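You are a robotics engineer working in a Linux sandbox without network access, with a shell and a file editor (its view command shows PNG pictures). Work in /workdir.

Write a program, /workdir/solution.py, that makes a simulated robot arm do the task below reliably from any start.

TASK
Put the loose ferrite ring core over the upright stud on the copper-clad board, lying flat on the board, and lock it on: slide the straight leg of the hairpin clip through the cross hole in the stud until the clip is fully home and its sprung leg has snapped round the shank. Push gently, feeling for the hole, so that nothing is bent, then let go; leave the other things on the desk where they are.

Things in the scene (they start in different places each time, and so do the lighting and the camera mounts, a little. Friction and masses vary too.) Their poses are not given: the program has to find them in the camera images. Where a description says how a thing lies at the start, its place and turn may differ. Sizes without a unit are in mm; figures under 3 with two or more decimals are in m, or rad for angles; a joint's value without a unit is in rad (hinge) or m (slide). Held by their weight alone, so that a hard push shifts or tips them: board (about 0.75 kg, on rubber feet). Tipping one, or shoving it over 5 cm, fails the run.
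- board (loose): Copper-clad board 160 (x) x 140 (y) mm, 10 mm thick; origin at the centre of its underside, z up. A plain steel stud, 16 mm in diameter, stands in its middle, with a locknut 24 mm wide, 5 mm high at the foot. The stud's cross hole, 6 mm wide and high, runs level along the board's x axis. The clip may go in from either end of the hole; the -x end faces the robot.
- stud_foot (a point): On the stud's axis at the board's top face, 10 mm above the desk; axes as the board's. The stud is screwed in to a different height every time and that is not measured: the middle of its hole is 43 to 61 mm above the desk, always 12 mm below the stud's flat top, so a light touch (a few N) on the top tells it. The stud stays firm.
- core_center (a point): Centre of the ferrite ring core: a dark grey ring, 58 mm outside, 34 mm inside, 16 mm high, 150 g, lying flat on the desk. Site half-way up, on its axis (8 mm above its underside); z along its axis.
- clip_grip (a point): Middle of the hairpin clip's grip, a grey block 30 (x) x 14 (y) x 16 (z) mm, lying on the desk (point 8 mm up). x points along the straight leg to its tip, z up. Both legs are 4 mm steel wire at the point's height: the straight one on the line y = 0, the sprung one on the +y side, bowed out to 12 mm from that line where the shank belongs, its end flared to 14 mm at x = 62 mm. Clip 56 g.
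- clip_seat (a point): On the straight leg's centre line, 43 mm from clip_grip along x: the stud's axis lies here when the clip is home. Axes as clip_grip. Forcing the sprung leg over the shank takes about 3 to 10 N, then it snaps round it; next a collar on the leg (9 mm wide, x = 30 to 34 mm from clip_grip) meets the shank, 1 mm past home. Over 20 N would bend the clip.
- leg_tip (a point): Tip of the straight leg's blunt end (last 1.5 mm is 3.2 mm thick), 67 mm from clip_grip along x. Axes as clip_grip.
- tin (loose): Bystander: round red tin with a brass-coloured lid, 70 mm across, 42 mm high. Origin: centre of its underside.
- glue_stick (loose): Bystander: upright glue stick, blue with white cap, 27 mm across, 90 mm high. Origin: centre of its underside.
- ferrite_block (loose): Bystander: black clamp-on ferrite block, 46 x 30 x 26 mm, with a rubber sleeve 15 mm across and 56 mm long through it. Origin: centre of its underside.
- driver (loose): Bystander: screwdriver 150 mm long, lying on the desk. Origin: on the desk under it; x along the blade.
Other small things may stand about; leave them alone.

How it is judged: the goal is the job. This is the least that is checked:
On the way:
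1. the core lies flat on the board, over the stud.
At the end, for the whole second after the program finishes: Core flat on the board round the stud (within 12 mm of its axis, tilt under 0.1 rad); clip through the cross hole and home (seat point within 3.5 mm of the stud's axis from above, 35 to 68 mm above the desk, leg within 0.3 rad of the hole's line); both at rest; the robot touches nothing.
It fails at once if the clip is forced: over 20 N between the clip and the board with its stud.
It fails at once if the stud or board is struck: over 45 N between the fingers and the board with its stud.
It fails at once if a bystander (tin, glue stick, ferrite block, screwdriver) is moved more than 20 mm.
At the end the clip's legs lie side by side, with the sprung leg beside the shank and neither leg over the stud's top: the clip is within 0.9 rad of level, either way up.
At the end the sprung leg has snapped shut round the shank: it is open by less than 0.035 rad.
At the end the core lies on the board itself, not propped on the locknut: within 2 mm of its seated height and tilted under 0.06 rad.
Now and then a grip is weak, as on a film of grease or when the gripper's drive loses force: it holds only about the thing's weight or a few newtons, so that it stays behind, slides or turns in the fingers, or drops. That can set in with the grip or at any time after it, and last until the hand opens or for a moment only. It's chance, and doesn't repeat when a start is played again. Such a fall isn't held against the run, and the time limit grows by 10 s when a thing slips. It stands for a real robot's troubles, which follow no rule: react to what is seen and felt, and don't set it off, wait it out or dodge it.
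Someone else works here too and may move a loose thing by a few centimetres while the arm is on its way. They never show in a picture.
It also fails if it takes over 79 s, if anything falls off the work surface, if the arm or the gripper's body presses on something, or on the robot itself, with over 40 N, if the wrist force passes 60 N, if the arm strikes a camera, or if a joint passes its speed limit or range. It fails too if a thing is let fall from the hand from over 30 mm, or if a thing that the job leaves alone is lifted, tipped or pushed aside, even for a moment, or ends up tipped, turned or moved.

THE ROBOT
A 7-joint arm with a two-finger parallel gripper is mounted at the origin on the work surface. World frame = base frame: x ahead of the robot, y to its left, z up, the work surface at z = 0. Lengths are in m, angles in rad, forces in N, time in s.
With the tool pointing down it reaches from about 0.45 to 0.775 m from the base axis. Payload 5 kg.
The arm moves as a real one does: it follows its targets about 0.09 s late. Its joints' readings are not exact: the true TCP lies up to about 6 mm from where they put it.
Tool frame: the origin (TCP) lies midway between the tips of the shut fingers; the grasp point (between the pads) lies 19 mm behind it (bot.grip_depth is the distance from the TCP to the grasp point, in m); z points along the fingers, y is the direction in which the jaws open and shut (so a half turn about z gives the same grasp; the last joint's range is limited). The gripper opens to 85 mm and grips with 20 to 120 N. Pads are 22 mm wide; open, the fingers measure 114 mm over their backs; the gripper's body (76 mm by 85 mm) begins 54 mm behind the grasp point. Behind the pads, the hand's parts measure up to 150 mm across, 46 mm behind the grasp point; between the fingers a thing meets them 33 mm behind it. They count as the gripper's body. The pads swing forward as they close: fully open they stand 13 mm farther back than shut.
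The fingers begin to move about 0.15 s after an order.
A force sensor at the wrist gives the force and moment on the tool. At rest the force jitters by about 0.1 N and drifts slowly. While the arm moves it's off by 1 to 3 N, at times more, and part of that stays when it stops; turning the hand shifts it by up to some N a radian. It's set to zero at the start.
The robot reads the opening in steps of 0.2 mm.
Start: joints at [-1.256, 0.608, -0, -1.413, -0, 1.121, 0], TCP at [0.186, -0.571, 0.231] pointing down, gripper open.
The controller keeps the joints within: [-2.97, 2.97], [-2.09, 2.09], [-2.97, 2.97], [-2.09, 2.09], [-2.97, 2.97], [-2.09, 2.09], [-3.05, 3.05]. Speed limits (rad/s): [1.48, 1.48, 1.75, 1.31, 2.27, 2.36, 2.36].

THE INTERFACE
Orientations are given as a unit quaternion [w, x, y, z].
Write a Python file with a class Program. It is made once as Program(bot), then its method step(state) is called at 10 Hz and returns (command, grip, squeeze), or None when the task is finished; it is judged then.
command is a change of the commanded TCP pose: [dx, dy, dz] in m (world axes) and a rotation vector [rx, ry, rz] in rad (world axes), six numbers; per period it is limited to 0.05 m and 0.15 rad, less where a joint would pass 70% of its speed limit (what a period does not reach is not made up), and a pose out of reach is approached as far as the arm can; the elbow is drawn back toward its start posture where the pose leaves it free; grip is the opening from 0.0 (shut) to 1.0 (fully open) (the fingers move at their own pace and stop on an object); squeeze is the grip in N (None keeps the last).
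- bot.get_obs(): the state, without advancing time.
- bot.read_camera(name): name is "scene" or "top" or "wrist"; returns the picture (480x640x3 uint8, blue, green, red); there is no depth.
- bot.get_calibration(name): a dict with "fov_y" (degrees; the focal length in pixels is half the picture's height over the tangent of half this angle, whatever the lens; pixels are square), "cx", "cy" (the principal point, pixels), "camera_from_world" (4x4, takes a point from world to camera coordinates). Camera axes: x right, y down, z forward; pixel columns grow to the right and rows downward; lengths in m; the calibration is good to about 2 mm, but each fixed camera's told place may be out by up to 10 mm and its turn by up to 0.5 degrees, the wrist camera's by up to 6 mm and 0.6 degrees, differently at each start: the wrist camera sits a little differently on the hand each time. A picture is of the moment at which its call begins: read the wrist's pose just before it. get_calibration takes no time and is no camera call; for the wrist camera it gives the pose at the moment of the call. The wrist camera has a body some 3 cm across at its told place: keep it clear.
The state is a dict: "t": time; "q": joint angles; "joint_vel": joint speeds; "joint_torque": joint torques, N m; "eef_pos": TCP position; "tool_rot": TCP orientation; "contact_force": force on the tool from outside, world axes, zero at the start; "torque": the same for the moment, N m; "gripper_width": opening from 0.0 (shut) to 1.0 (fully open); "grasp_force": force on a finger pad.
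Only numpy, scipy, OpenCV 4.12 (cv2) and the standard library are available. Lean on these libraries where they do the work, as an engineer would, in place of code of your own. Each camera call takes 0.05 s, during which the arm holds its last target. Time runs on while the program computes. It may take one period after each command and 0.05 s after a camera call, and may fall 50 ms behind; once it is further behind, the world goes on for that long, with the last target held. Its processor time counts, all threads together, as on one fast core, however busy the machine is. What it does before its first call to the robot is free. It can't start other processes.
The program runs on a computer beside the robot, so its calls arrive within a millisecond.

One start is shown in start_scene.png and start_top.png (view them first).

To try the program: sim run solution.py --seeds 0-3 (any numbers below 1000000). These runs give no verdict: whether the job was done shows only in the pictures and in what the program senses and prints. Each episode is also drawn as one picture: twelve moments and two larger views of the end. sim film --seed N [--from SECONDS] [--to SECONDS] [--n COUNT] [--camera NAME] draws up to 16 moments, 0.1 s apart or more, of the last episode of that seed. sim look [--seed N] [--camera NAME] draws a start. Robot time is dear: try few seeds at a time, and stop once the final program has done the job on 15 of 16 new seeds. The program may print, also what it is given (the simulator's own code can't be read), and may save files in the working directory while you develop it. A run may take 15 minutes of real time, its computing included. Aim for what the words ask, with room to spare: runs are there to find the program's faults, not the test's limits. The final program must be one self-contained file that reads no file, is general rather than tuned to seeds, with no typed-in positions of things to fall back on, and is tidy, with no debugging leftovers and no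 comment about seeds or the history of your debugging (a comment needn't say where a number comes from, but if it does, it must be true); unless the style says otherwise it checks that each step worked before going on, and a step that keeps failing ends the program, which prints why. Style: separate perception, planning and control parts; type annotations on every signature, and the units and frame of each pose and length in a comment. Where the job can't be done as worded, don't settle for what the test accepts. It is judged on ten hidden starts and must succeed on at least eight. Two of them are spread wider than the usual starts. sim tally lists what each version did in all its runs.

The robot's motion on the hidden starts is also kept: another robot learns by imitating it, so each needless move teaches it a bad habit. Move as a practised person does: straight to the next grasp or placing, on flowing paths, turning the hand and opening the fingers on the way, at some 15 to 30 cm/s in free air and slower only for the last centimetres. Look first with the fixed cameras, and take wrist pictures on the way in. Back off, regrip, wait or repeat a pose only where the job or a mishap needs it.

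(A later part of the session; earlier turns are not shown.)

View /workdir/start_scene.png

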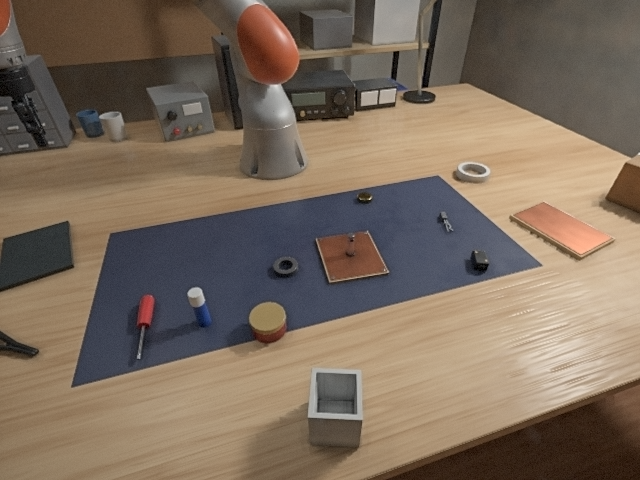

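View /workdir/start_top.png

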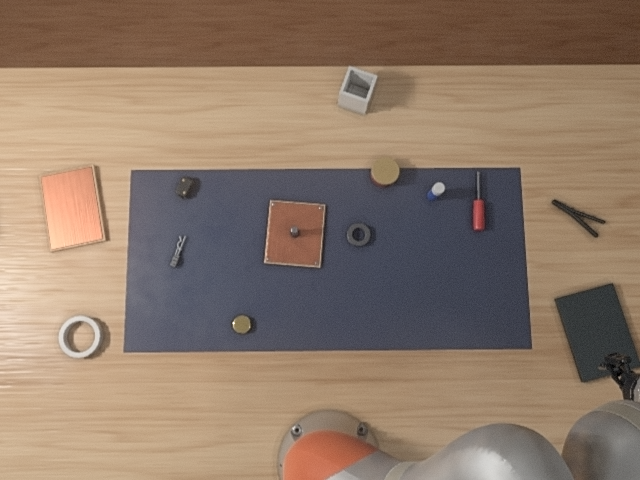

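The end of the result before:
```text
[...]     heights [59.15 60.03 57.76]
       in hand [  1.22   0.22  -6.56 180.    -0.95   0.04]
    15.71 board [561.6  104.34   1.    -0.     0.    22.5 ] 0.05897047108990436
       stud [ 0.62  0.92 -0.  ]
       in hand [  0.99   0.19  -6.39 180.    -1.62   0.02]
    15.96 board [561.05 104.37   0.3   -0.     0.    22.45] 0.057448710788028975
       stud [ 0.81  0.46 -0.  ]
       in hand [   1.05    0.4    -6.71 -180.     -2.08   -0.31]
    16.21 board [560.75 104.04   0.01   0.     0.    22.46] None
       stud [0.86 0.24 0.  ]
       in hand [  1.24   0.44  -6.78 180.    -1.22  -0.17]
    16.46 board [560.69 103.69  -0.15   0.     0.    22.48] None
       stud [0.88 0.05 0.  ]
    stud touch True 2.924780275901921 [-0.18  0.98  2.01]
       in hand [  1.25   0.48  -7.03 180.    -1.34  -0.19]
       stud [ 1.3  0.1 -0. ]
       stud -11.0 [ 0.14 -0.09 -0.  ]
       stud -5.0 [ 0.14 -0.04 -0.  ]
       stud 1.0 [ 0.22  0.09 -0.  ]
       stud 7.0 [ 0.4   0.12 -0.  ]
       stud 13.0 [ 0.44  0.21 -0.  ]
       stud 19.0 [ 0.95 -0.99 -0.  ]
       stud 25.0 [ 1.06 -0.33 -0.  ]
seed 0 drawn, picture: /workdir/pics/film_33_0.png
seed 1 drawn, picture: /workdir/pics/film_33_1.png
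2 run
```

```bash
cd /workdir; cat > dev/tr.py <<'E'
exec(open('dev/u.py').read())
S,P=load(sys.argv[1]);a,b=float(sys.argv[2]),float(sys.argv[3]);k=int(sys.argv[4]) if len(sys.argv)>4 else 1
for st,r,tg,B,H,dt in S[::k]:
    if a<=st['t']<=b:
        R_=B[:3,:3];print('%.2f'%st['t'],'pos',(st['eef_pos']-B[:3,3]*[1,1,0])@R_*1e3,'d',None if r is None else r[0][:3]@R_*1e3,'F',st['contact_force']@R_,'T',st['torque']@R_,'w %.1f g %.0f dt %.2f'%(st['gripper_width']*85,st['grasp_force'],dt))
E
cat > dev/pp.py <<'E'
exec(open('dev/u.py').read())
S,P=load(sys.argv[1]);a,b=float(sys.argv[2]),float(sys.argv[3]);ims=[]
for n,o,c,im in P:
    if a<=o['t']<=b:
        im=im[60:440,160:520].copy() if len(sys.argv)<5 else im.copy();cv2.putText(im,'%.2f'%o['t'],(5,20),0,.6,(0,255,0),2);ims.append(im)
sheet(ims[:20] if len(sys.argv)<5 else ims[:12],5 if len(sys.argv)<5 else 3)
E
python3 dev/tr.py 2062 9 11; python3 dev/tr.py 2062 13.3 14.8;  python3 dev/tr.py 2062 16.3 28; python3 dev/pp.py 28308 4 29
```

View /workdir/pics/a.png

View /workdir/pics/film_33_1.png

```text
9.06 pos [  1.25   5.3  111.53] d [  0.25  -0.59 -12.71] F [ 0.67 -1.05 -1.22] T [-0.07  0.02  0.01] w 56.1 g 48 dt 0.12
9.21 pos [-0.22  0.75 96.73] d [  0.36  -0.34 -10.75] F [0.68 0.81 0.51] T [-0.01 -0.01  0.02] w 56.1 g 48 dt 0.00
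9.31 pos [-0.02  0.31 85.39] d [  0.  -0. -11.] F [ 0.85  1.13 -1.82] T [0.03 0.   0.01] w 56.1 g 48 dt 0.00
9.41 pos [-0.45  0.14 74.44] d [  0.33  -0.05 -10.87] F [ 0.75  1.28 -1.8 ] T [ 0.   -0.02  0.01] w 56.1 g 48 dt 0.13
9.56 pos [-0.27  0.08 62.78] d [  0.33  -0.05 -10.87] F [1.22 1.01 0.08] T [-0.01 -0.03  0.01] w 56.1 g 48 dt 0.00
9.66 pos [ 0.    0.04 52.56] d [  0.  -0. -11.] F [ 0.37  0.46 -1.25] T [ 0.02 -0.01  0.01] w 56.1 g 48 dt 0.00
9.76 pos [ 0.22  0.   41.71] d [  0.    -0.   -10.52] F [ 0.57  0.71 -1.1 ] T [ 0.01 -0.02  0.02] w 56.1 g 48 dt 0.00
9.86 pos [ 0.22  0.01 30.87] d [ 0.   -0.   -6.59] F [ 0.68  0.59 -1.43] T [-0.   -0.    0.01] w 56.1 g 48 dt 0.00
9.96 pos [ 0.13  0.03 21.56] d [ 0.   -0.   -1.54] F [ 0.24  0.75 -2.31] T [0.01 0.01 0.02] w 56.1 g 48 dt 0.00
10.06 pos [ 0.03  0.05 16.19] d [ 0.  -0.  -1.2] F [ 0.93  0.97 -1.99] T [ 0.03 -0.01  0.01] w 56.1 g 48 dt 0.00
10.16 pos [ 0.13  0.02 14.35] d [ 0.  -0.  -1.2] F [ 0.59  0.5  -1.14] T [0.02 0.   0.01] w 56.1 g 48 dt 0.00
10.26 pos [ 0.18  0.01 13.13] d [ 0.  -0.  -1.2] F [ 0.92  0.79 -1.39] T [ 0.01 -0.01  0.01] w 56.1 g 48 dt 0.00
10.36 pos [ 0.19  0.01 11.94] d [ 0.  -0.  -1.2] F [ 0.71  0.81 -1.35] T [-0.   -0.02  0.02] w 56.1 g 48 dt 0.00
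10.46 pos [ 0.19  0.01 10.74] d [ 0.  -0.  -1.2] F [ 0.82  1.03 -1.2 ] T [0. 0. 0.] w 56.1 g 48 dt 0.00
10.56 pos [ 0.54 -0.06 10.18] d [ 0.3  -0.06  1.52] F [-6.2   2.36 39.78] T [0.34 1.45 0.03] w 56.1 g 52 dt 0.00
10.66 pos [ 0.87 -0.13 10.26] d [0. 0. 0.] F [-4.56  2.18 31.16] T [0.31 1.13 0.03] w 56.1 g 51 dt 0.00
10.76 pos [ 0.85 -0.12 10.52] d [0. 0. 0.] F [-0.57  1.16 11.79] T [0.11 0.23 0.02] w 56.1 g 49 dt 0.00
10.86 pos [ 0.66 -0.09 10.32] d [0. 0. 0.] F [0.78 1.12 0.12] T [-0.01  0.03  0.03] w 62.0 g 0 dt 0.00
10.96 pos [ 0.54 -0.07 10.19] d [-0.    0.    3.85] F [1.19 1.12 0.09] T [0.01 0.   0.01] w 75.7 g 0 dt 0.00
13.41 pos [-163.23 -211.6    62.01] d [  0.24  -0.32 -13.83] F [ 0.25 -0.01  0.9 ] T [ 0.01 -0.01  0.02] w 34.1 g 0 dt 0.00
13.51 pos [-163.03 -211.93   48.01] d [  0.    -0.   -13.97] F [0.4  0.49 0.36] T [ 0.01 -0.    0.02] w 34.1 g 0 dt 0.00
13.61 pos [-162.89 -212.13   34.04] d [  0.    -0.   -11.14] F [ 0.54 -0.12 -0.05] T [-0.02 -0.    0.02] w 34.1 g 0 dt 0.00
13.71 pos [-162.93 -212.1    20.96] d [ 0.   -0.   -6.52] F [ 0.35  0.6  -0.59] T [ 0.01  0.01 -0.01] w 34.1 g 0 dt 0.00
13.81 pos [-162.97 -212.06   11.1 ] d [ 0.   -0.   -1.47] F [ 0.79 -0.16 -0.63] T [-0.01 -0.   -0.  ] w 34.1 g 0 dt 0.00
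13.91 pos [-163.04 -211.99    5.72] d [0. 0. 0.] F [ 0.46  0.27 -0.83] T [0.02 0.   0.  ] w 34.1 g 0 dt 0.00
14.01 pos [-162.99 -212.03    4.28] d [0. 0. 0.] F [ 0.62  0.34 -0.28] T [-0.   -0.02  0.02] w 34.1 g 0 dt 0.00
14.11 pos [-162.94 -212.08    4.16] d [0. 0. 0.] F [0.51 0.34 0.14] T [ 0.01 -0.01  0.  ] w 28.2 g 0 dt 0.00
14.21 pos [-162.93 -212.09    4.17] d [0. 0. 0.] F [ 0.04  1.26 13.3 ] T [-0.07  0.11  0.04] w 13.5 g 16 dt 0.00
14.31 pos [-162.82 -212.18    4.37] d [0. 0. 0.] F [-0.45  1.47 10.46] T [0.19 0.25 0.  ] w 12.0 g 69 dt 0.00
14.41 pos [-162.82 -212.18    4.37] d [-0.    0.    3.85] F [-0.8   1.49 10.04] T [0.21 0.28 0.03] w 12.0 g 69 dt 0.00
14.51 pos [-162.96 -212.05    5.42] d [-0.    0.   10.85] F [ 0.71  0.93 -1.37] T [0.02 0.   0.02] w 12.0 g 68 dt 0.00
14.61 pos [-163.06 -211.97   11.1 ] d [ 0.    0.   17.85] F [ 0.72  0.6  -1.5 ] T [-0.    0.03  0.04] w 12.0 g 68 dt 0.00
14.71 pos [-163.01 -211.94   23.56] d [ 0.22  0.3  24.84] F [ 0.78  0.66 -1.52] T [0.02 0.   0.01] w 12.0 g 68 dt 0.00
16.36 pos [-71.68 -10.32 119.09] d [  0.7    3.6  -15.09] F [0.42 0.36 0.78] T [-0.04 -0.02  0.01] w 12.0 g 68 dt 0.00
16.46 pos [-70.29  -3.1  107.2 ] d [ -0.11   0.38 -12.94] F [ 0.77  1.75 -0.32] T [ 0.05 -0.03  0.01] w 12.0 g 68 dt 0.05
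16.61 pos [-69.88   0.26  92.06] d [-0.1  -0.05 -8.09] F [0.89 0.74 0.57] T [ 0.   -0.01  0.01] w 12.0 g 68 dt 0.00
16.71 pos [-70.07   0.55  81.48] d [-0.1  -0.07 -6.31] F [ 0.55  1.1  -1.28] T [ 0.01 -0.01  0.02] w 12.0 g 68 dt 0.00
16.81 pos [-70.19   0.52  73.61] d [ 0.   -0.   -5.85] F [ 0.32  1.28 -0.77] T [-0.   -0.02  0.02] w 12.0 g 68 dt 0.00
16.91 pos [-70.25   0.46  67.26] d [ 0.   -0.   -2.09] F [ 0.69  0.46 -0.9 ] T [ 0.    0.02 -0.  ] w 12.0 g 68 dt 0.00
17.01 pos [-70.32   0.47  62.55] d [ 0.  -0.  -0.5] F [ 0.46  0.7  -0.85] T [ 0.01 -0.01  0.02] w 12.0 g 68 dt 0.00
17.11 pos [-70.3    0.47  60.65] d [ 0.  -0.  -0.5] F [ 0.52  0.93 -0.51] T [ 0.01  0.   -0.  ] w 12.0 g 68 dt 0.00
17.21 pos [-70.26   0.45  60.01] d [ 0.  -0.  -0.5] F [ 0.61  1.53 -0.44] T [0.01 0.01 0.04] w 12.0 g 68 dt 0.00
17.31 pos [-70.24   0.45  59.51] d [ 0.  -0.  -0.5] F [ 0.79  1.04 -0.68] T [ 0.01 -0.02  0.02] w 12.0 g 68 dt 0.00
17.41 pos [-70.23   0.44  59.02] d [ 0.  -0.  -0.5] F [0.34 1.06 0.2 ] T [ 0.02 -0.03  0.03] w 12.0 g 68 dt 0.00
17.51 pos [-70.18   0.44  58.56] d [ 0.04 -0.01  1.42] F [0.21 0.98 2.01] T [ 0.02 -0.08  0.05] w 12.0 g 69 dt 0.00
17.61 pos [-70.2    0.44  58.69] d [-2.2  -0.09 -0.03] F [0.08 1.19 1.3 ] T [-0.   -0.06  0.01] w 12.0 g 69 dt 0.04
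17.76 pos [-70.86   0.42  59.52] d [-4.4  -0.18 -0.05] F [ 1.04  1.26 -0.55] T [0.01 0.01 0.01] w 12.0 g 68 dt 0.00
17.86 pos [-73.62   0.26  59.5 ] d [-2.2  -0.09 -0.03] F [ 1.74  0.86 -0.02] T [ 0.02 -0.02  0.02] w 12.0 g 68 dt 0.00
17.96 pos [-77.14   0.17  59.46] d [ 0.07 -0.   -1.  ] F [ 0.36  1.17 -1.2 ] T [0.   0.02 0.03] w 12.0 g 68 dt 0.00
18.06 pos [-78.73   0.08  59.15] d [ 0.18 -0.   -2.75] F [ 0.64  0.92 -0.38] T [ 0.01  0.03 -0.01] w 12.0 g 68 dt 0.00
18.16 pos [-78.82   0.07  57.66] d [ 0.25 -0.   -3.75] F [ 0.53  0.56 -0.12] T [-0.01 -0.    0.01] w 12.0 g 68 dt 0.00
18.26 pos [-78.64   0.08  54.75] d [ 0.25 -0.   -3.75] F [ 1.17  0.62 -0.23] T [-0.01 -0.01  0.01] w 12.0 g 68 dt 0.00
18.36 pos [-78.43   0.09  51.08] d [ 0.18 -0.   -2.75] F [ 0.57  1.02 -0.33] T [0.01 0.   0.03] w 12.0 g 68 dt 0.00
18.46 pos [-78.23   0.1   47.65] d [ 0.07 -0.   -1.  ] F [ 0.13  0.63 -0.45] T [-0.    0.01  0.03] w 12.0 g 68 dt 0.00
18.56 pos [-78.11   0.1   45.36] d [0. 0. 0.] F [ 0.26  0.65 -0.96] T [ 0.01 -0.    0.02] w 12.0 g 68 dt 0.00
18.66 pos [-78.05   0.1   44.53] d [0. 0. 0.] F [ 0.73  0.74 -0.52] T [ 0.01 -0.01  0.02] w 12.0 g 68 dt 0.00
18.76 pos [-78.02   0.09  44.44] d [ 0.5  0.  -0. ] F [ 0.64  0.45 -0.56] T [-0.01 -0.02  0.  ] w 12.0 g 68 dt 0.01
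18.91 pos [-77.86   0.09  44.44] d [0.5 0.  0. ] F [ 0.68  0.42 -0.63] T [0.02 0.01 0.02] w 12.0 g 68 dt 0.00
19.01 pos [-77.39   0.09  44.44] d [ 0.5  0.  -0. ] F [ 0.49  0.43 -0.36] T [-0.01  0.01  0.01] w 12.0 g 68 dt 0.00
19.11 pos [-76.89   0.09  44.44] d [ 0.5 -0.   0. ] F [ 0.22  0.39 -0.63] T [0.   0.01 0.02] w 12.0 g 68 dt 0.00
19.21 pos [-76.39   0.09  44.44] d [ 0.5  0.  -0. ] F [ 0.44  0.66 -0.56] T [ 0.01 -0.03  0.01] w 12.0 g 68 dt 0.00
19.31 pos [-75.89   0.09  44.44] d [0.5 0.  0. ] F [ 0.87  0.3  -0.49] T [0.   0.02 0.02] w 12.0 g 68 dt 0.00
19.41 pos [-75.39   0.09  44.44] d [ 0.5  0.  -0. ] F [ 0.84  0.57 -0.65] T [ 0.   -0.01  0.02] w 12.0 g 68 dt 0.00
19.51 pos [-74.89   0.09  44.44] d [0.5 0.  0. ] F [ 0.73  0.52 -0.51] T [-0.01 -0.    0.03] w 12.0 g 68 dt 0.00
19.61 pos [-74.39   0.09  44.44] d [ 0.5  0.  -0. ] F [ 0.39  0.67 -0.5 ] T [-0.    0.01  0.01] w 12.0 g 68 dt 0.00
19.71 pos [-73.89   0.09  44.44] d [0.5 0.  0. ] F [ 0.16  0.66 -0.46] T [ 0. -0. -0.] w 12.0 g 68 dt 0.00
19.81 pos [-73.39   0.09  44.44] d [ 0.5 -0.   0. ] F [ 0.21  0.29 -0.5 ] T [0.01 0.02 0.03] w 12.0 g 68 dt 0.00
19.91 pos [-72.89   0.09  44.44] d [ 0.5  0.  -0. ] F [ 0.39  0.48 -0.84] T [0.02 0.01 0.  ] w 12.0 g 68 dt 0.00
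20.01 pos [-72.39   0.09  44.44] d [0.5 0.  0. ] F [ 0.46  0.84 -0.74] T [ 0.02 -0.01  0.02] w 12.0 g 68 dt 0.03
20.16 pos [-71.86   0.09  44.44] d [ 0.5  0.  -0. ] F [ 0.35  1.09 -0.66] T [ 0.02 -0.01  0.  ] w 12.0 g 68 dt 0.00
20.26 pos [-71.38   0.09  44.44] d [0.5 0.  0. ] F [ 0.23  0.86 -0.74] T [0.   0.02 0.  ] w 12.0 g 68 dt 0.00
20.36 pos [-70.89   0.09  44.44] d [ 0.5  0.  -0. ] F [ 0.06  1.18 -0.86] T [-0.01  0.01  0.02] w 12.0 g 68 dt 0.00
20.46 pos [-70.39   0.09  44.44] d [0.5 0.  0. ] F [ 0.65  0.8  -0.9 ] T [0.01 0.01 0.01] w 12.0 g 68 dt 0.00
20.56 pos [-69.89   0.09  44.44] d [ 0.5  0.  -0. ] F [ 0.24  0.5  -0.81] T [ 0.01  0.   -0.  ] w 12.0 g 68 dt 0.00
20.66 pos [-69.39   0.09  44.44] d [ 0.5 -0.   0. ] F [ 0.25  0.23 -0.45] T [-0.    0.01  0.  ] w 12.0 g 68 dt 0.00
20.76 pos [-68.89   0.09  44.44] d [ 0.5  0.  -0. ] F [ 0.16  0.57 -0.2 ] T [ 0.   -0.02  0.01] w 12.0 g 68 dt 0.00
20.86 pos [-68.39   0.09  44.44] d [0.5 0.  0. ] F [ 0.18  0.35 -0.73] T [ 0.01 -0.    0.  ] w 12.0 g 68 dt 0.00
20.96 pos [-67.89   0.09  44.44] d [ 0.5  0.  -0. ] F [ 0.4   0.79 -0.71] T [-0.   -0.    0.02] w 12.0 g 68 dt 0.00
21.06 pos [-67.39   0.09  44.44] d [0.5 0.  0. ] F [ 0.34  0.63 -0.32] T [-0.01  0.01  0.01] w 12.0 g 68 dt 0.00
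21.16 pos [-66.89   0.09  44.44] d [ 0.5  0.  -0. ] F [ 0.53  0.51 -0.68] T [0.   0.01 0.01] w 12.0 g 68 dt 0.00
21.26 pos [-66.39   0.09  44.44] d [0.5 0.  0. ] F [ 0.67  0.73 -0.77] T [0.01 0.01 0.01] w 12.0 g 68 dt 0.02
21.41 pos [-65.86   0.09  44.44] d [ 0.5 -0.  -0. ] F [ 0.6   0.74 -0.71] T [-0.01  0.01  0.02] w 12.0 g 68 dt 0.00
21.51 pos [-65.39   0.09  44.44] d [0.5 0.  0. ] F [ 0.34  0.84 -0.58] T [0.01 0.   0.03] w 12.0 g 68 dt 0.00
21.61 pos [-64.89   0.09  44.44] d [ 0.5  0.  -0. ] F [ 0.36  0.78 -0.09] T [0.   0.   0.02] w 12.0 g 68 dt 0.00
21.71 pos [-64.39   0.09  44.44] d [0.5 0.  0. ] F [ 0.29  0.96 -0.24] T [0.02 0.   0.03] w 12.0 g 68 dt 0.00
21.81 pos [-63.89   0.09  44.44] d [ 0.5  0.  -0. ] F [ 0.6   0.63 -0.12] T [0.01 0.01 0.01] w 12.0 g 68 dt 0.00
21.91 pos [-63.39   0.09  44.44] d [0.5 0.  0. ] F [ 0.24  0.82 -0.7 ] T [0.01 0.   0.03] w 12.0 g 68 dt 0.00
22.01 pos [-62.89   0.09  44.44] d [ 0.5  0.  -0. ] F [ 0.59  0.84 -0.74] T [ 0.01 -0.    0.  ] w 12.0 g 68 dt 0.00
22.11 pos [-62.39   0.09  44.44] d [0.5 0.  0. ] F [ 0.64  1.02 -0.68] T [-0.    0.01  0.02] w 12.0 g 68 dt 0.00
22.21 pos [-61.89   0.09  44.44] d [ 0.5 -0.   0. ] F [ 0.58  0.81 -0.66] T [-0.01 -0.01  0.02] w 12.0 g 68 dt 0.00
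22.31 pos [-61.39   0.09  44.44] d [ 0.5  0.  -0. ] F [ 0.54  0.68 -0.66] T [0.01 0.01 0.01] w 12.0 g 68 dt 0.00
22.41 pos [-60.89   0.09  44.44] d [0.5 0.  0. ] F [ 0.43  1.   -0.51] T [-0.   -0.01  0.02] w 12.0 g 68 dt 0.00
22.51 pos [-60.4    0.1   44.44] d [ 0.5  0.  -0. ] F [ 0.18  1.05 -0.35] T [0.05 0.03 0.02] w 12.0 g 68 dt 0.02
22.66 pos [-59.91   0.12  44.43] d [0.5 0.  0. ] F [-0.05  1.43 -0.19] T [0.12 0.12 0.05] w 12.0 g 68 dt 0.00
22.76 pos [-59.47   0.14  44.42] d [ 0.5  0.  -0. ] F [-0.38  1.42 -0.15] T [0.17 0.19 0.08] w 12.0 g 68 dt 0.00
22.86 pos [-59.04   0.17  44.4 ] d [0.5 0.  0. ] F [-0.72  2.16  0.27] T [0.23 0.31 0.08] w 12.0 g 68 dt 0.00
22.96 pos [-58.58   0.2   44.39] d [ 0.5 -0.  -0. ] F [-1.24  2.74  0.29] T [0.33 0.37 0.11] w 12.0 g 68 dt 0.00
23.06 pos [-58.07   0.23  44.39] d [0.5 0.  0. ] F [-1.13  3.29  0.08] T [0.4  0.31 0.12] w 12.0 g 68 dt 0.00
23.16 pos [-57.54   0.26  44.4 ] d [ 0.5  0.  -0. ] F [-0.43  3.    0.1 ] T [0.47 0.18 0.12] w 12.0 g 68 dt 0.00
23.26 pos [-57.03   0.28  44.4 ] d [0.5 0.  0. ] F [-0.62  3.32 -0.17] T [0.5  0.32 0.16] w 12.0 g 68 dt 0.00
23.36 pos [-56.63   0.29  44.38] d [ 0.5  0.  -0. ] F [-2.11  3.78  0.32] T [0.54 0.53 0.17] w 12.0 g 68 dt 0.00
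23.46 pos [-56.19   0.32  44.36] d [0.5 0.  0. ] F [-2.39  3.97  0.43] T [0.63 0.57 0.17] w 12.0 g 68 dt 0.00
23.56 pos [-55.65   0.34  44.37] d [ 0.5  0.  -0. ] F [-1.73  4.5   0.28] T [0.71 0.42 0.21] w 12.0 g 68 dt 0.00
23.66 pos [-55.04   0.37  44.39] d [ 0.5 -0.   0. ] F [-0.5   4.21 -0.03] T [0.78 0.17 0.2 ] w 12.0 g 68 dt 0.00
23.76 pos [-54.51   0.38  44.4 ] d [ 0.5  0.  -0. ] F [-0.61  4.66  0.11] T [0.8  0.26 0.21] w 12.0 g 68 dt 0.01
23.91 pos [-54.03   0.35  44.39] d [0.5 0.  0. ] F [-1.23  4.03  0.07] T [0.67 0.36 0.2 ] w 12.0 g 68 dt 0.00
24.01 pos [-53.61   0.33  44.38] d [ 0.5  0.  -0. ] F [-1.89  3.72  0.4 ] T [0.59 0.51 0.19] w 12.0 g 68 dt 0.00
24.11 pos [-53.18   0.29  44.37] d [0.5 0.  0. ] F [-2.59  3.08  0.09] T [0.47 0.62 0.15] w 12.0 g 68 dt 0.00
24.21 pos [-52.71   0.26  44.36] d [ 0.5  0.  -0. ] F [-2.93  2.76  0.54] T [0.4  0.67 0.13] w 12.0 g 68 dt 0.00
24.31 pos [-52.22   0.25  44.36] d [0.5 0.  0. ] F [-2.85  2.68  0.6 ] T [0.39 0.64 0.12] w 12.0 g 68 dt 0.00
24.41 pos [-51.67   0.26  44.37] d [ 0.5  0.  -0. ] F [-2.37  3.13  0.12] T [0.43 0.54 0.13] w 12.0 g 68 dt 0.00
24.51 pos [-51.07   0.26  44.39] d [ 0.5 -0.   0. ] F [-0.69  3.23 -0.03] T [0.47 0.27 0.14] w 12.0 g 68 dt 0.00
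24.61 pos [-50.5    0.27  44.41] d [ 0.5  0.  -0. ] F [-0.29  3.05  0.15] T [0.48 0.2  0.14] w 12.0 g 68 dt 0.00
24.71 pos [-49.93   0.26  44.42] d [0.5 0.  0. ] F [ 0.48  3.41 -0.45] T [0.5  0.   0.14] w 12.0 g 68 dt 0.00
24.81 pos [-49.36   0.26  44.44] d [0.5 0.  0. ] F [ 1.65  3.21 -0.28] T [ 0.51 -0.17  0.13] w 12.0 g 68 dt 0.00
24.91 pos [-48.8    0.26  44.46] d [ 0.5  0.  -0. ] F [ 1.37  2.97 -0.29] T [ 0.47 -0.16  0.14] w 12.0 g 68 dt 0.00
25.01 pos [-48.28   0.25  44.46] d [0.5 0.  0. ] F [ 2.24  2.62 -0.41] T [ 0.47 -0.28  0.11] w 12.0 g 68 dt 0.01
25.16 pos [-47.69   0.24  44.48] d [ 0.5  0.  -0. ] F [ 2.36  2.82 -0.54] T [ 0.45 -0.32  0.11] w 12.0 g 68 dt 0.00
25.26 pos [-47.28   0.23  44.47] d [ 0.5 -0.   0. ] F [ 1.73  2.69 -0.26] T [ 0.41 -0.2   0.12] w 12.0 g 68 dt 0.00
25.36 pos [-46.85   0.23  44.45] d [ 0.5  0.  -0. ] F [ 0.93  2.9  -0.38] T [ 0.38 -0.05  0.12] w 12.0 g 68 dt 0.00
25.46 pos [-46.37   0.22  44.44] d [0.5 0.  0. ] F [ 0.71  2.54 -0.27] T [ 0.37 -0.07  0.11] w 12.0 g 68 dt 0.00
25.56 pos [-45.83   0.22  44.45] d [ 0.5  0.  -0. ] F [ 1.08  2.44 -0.45] T [ 0.34 -0.09  0.1 ] w 12.0 g 68 dt 0.00
25.66 pos [-45.32   0.21  44.46] d [0.5 0.  0. ] F [ 1.21  2.35 -0.31] T [ 0.33 -0.15  0.08] w 12.0 g 68 dt 0.00
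25.76 pos [-44.8    0.19  44.46] d [ 0.5  0.  -0. ] F [ 1.4   2.   -0.32] T [ 0.26 -0.15  0.06] w 12.0 g 68 dt 0.00
25.86 pos [-44.34   0.18  44.45] d [0.5 0.  0. ] F [ 0.99  2.18 -0.41] T [ 0.25 -0.07  0.07] w 12.0 g 68 dt 0.00
25.96 pos [-43.87   0.17  44.45] d [ 0.5  0.  -0. ] F [ 0.9   1.92 -0.36] T [ 0.22 -0.04  0.05] w 12.0 g 68 dt 0.00
26.06 pos [-43.36   0.15  44.45] d [ 0.5 -0.   0. ] F [ 1.39  1.11 -0.26] T [ 0.18 -0.07  0.05] w 12.0 g 68 dt 0.00
26.16 pos [-42.85   0.13  44.46] d [ 0.5  0.  -0. ] F [ 0.57  1.02 -0.42] T [ 0.08 -0.06  0.04] w 12.0 g 68 dt 0.00
26.26 pos [-42.37   0.1   44.45] d [-0.88  0.01 -0.  ] F [ 0.77  0.96 -0.32] T [ 0.02 -0.01  0.03] w 12.0 g 68 dt 0.02
26.41 pos [-42.26   0.07  44.45] d [0. 0. 0.] F [ 0.63  0.65 -0.46] T [-0.01 -0.04  0.  ] w 12.0 g 68 dt 0.02
26.56 pos [-42.82   0.12  44.46] d [0. 0. 0.] F [ 0.85  0.94 -0.59] T [ 0.07 -0.11  0.03] w 12.0 g 68 dt 0.00
26.66 pos [-42.85   0.14  44.45] d [0. 0. 0.] F [ 0.65  0.47 -0.13] T [0.01 0.02 0.01] w 18.0 g 0 dt 0.00
26.76 pos [-42.87   0.1   44.45] d [-0.    0.    4.77] F [ 0.51  0.7  -0.07] T [-0.    0.    0.02] w 32.6 g 0 dt 0.00
26.86 pos [-42.98   0.13  45.95] d [-0.   0.  12.5] F [ 0.56  0.9  -0.58] T [-0.02  0.03  0.02] w 34.1 g 0 dt 0.00
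26.96 pos [-43.05   0.15  52.75] d [-0.    0.   15.45] F [ 0.32  1.35 -0.7 ] T [0.01 0.01 0.03] w 34.1 g 0 dt 0.00
27.06 pos [-42.94   0.12  65.54] d [-0.   0.  12.5] F [ 0.8   1.68 -0.32] T [-0.01 -0.    0.  ] w 34.1 g 0 dt 0.00
27.16 pos [-42.78   0.07  79.82] d [-0.    0.    4.77] F [1.12 0.8  0.58] T [ 0.02 -0.01  0.01] w 34.1 g 0 dt 0.00
27.26 pos [-42.66   0.04  90.16] d None F [0.38 0.71 1.15] T [ 0.01 -0.01  0.02] w 34.1 g 0 dt 0.01
```

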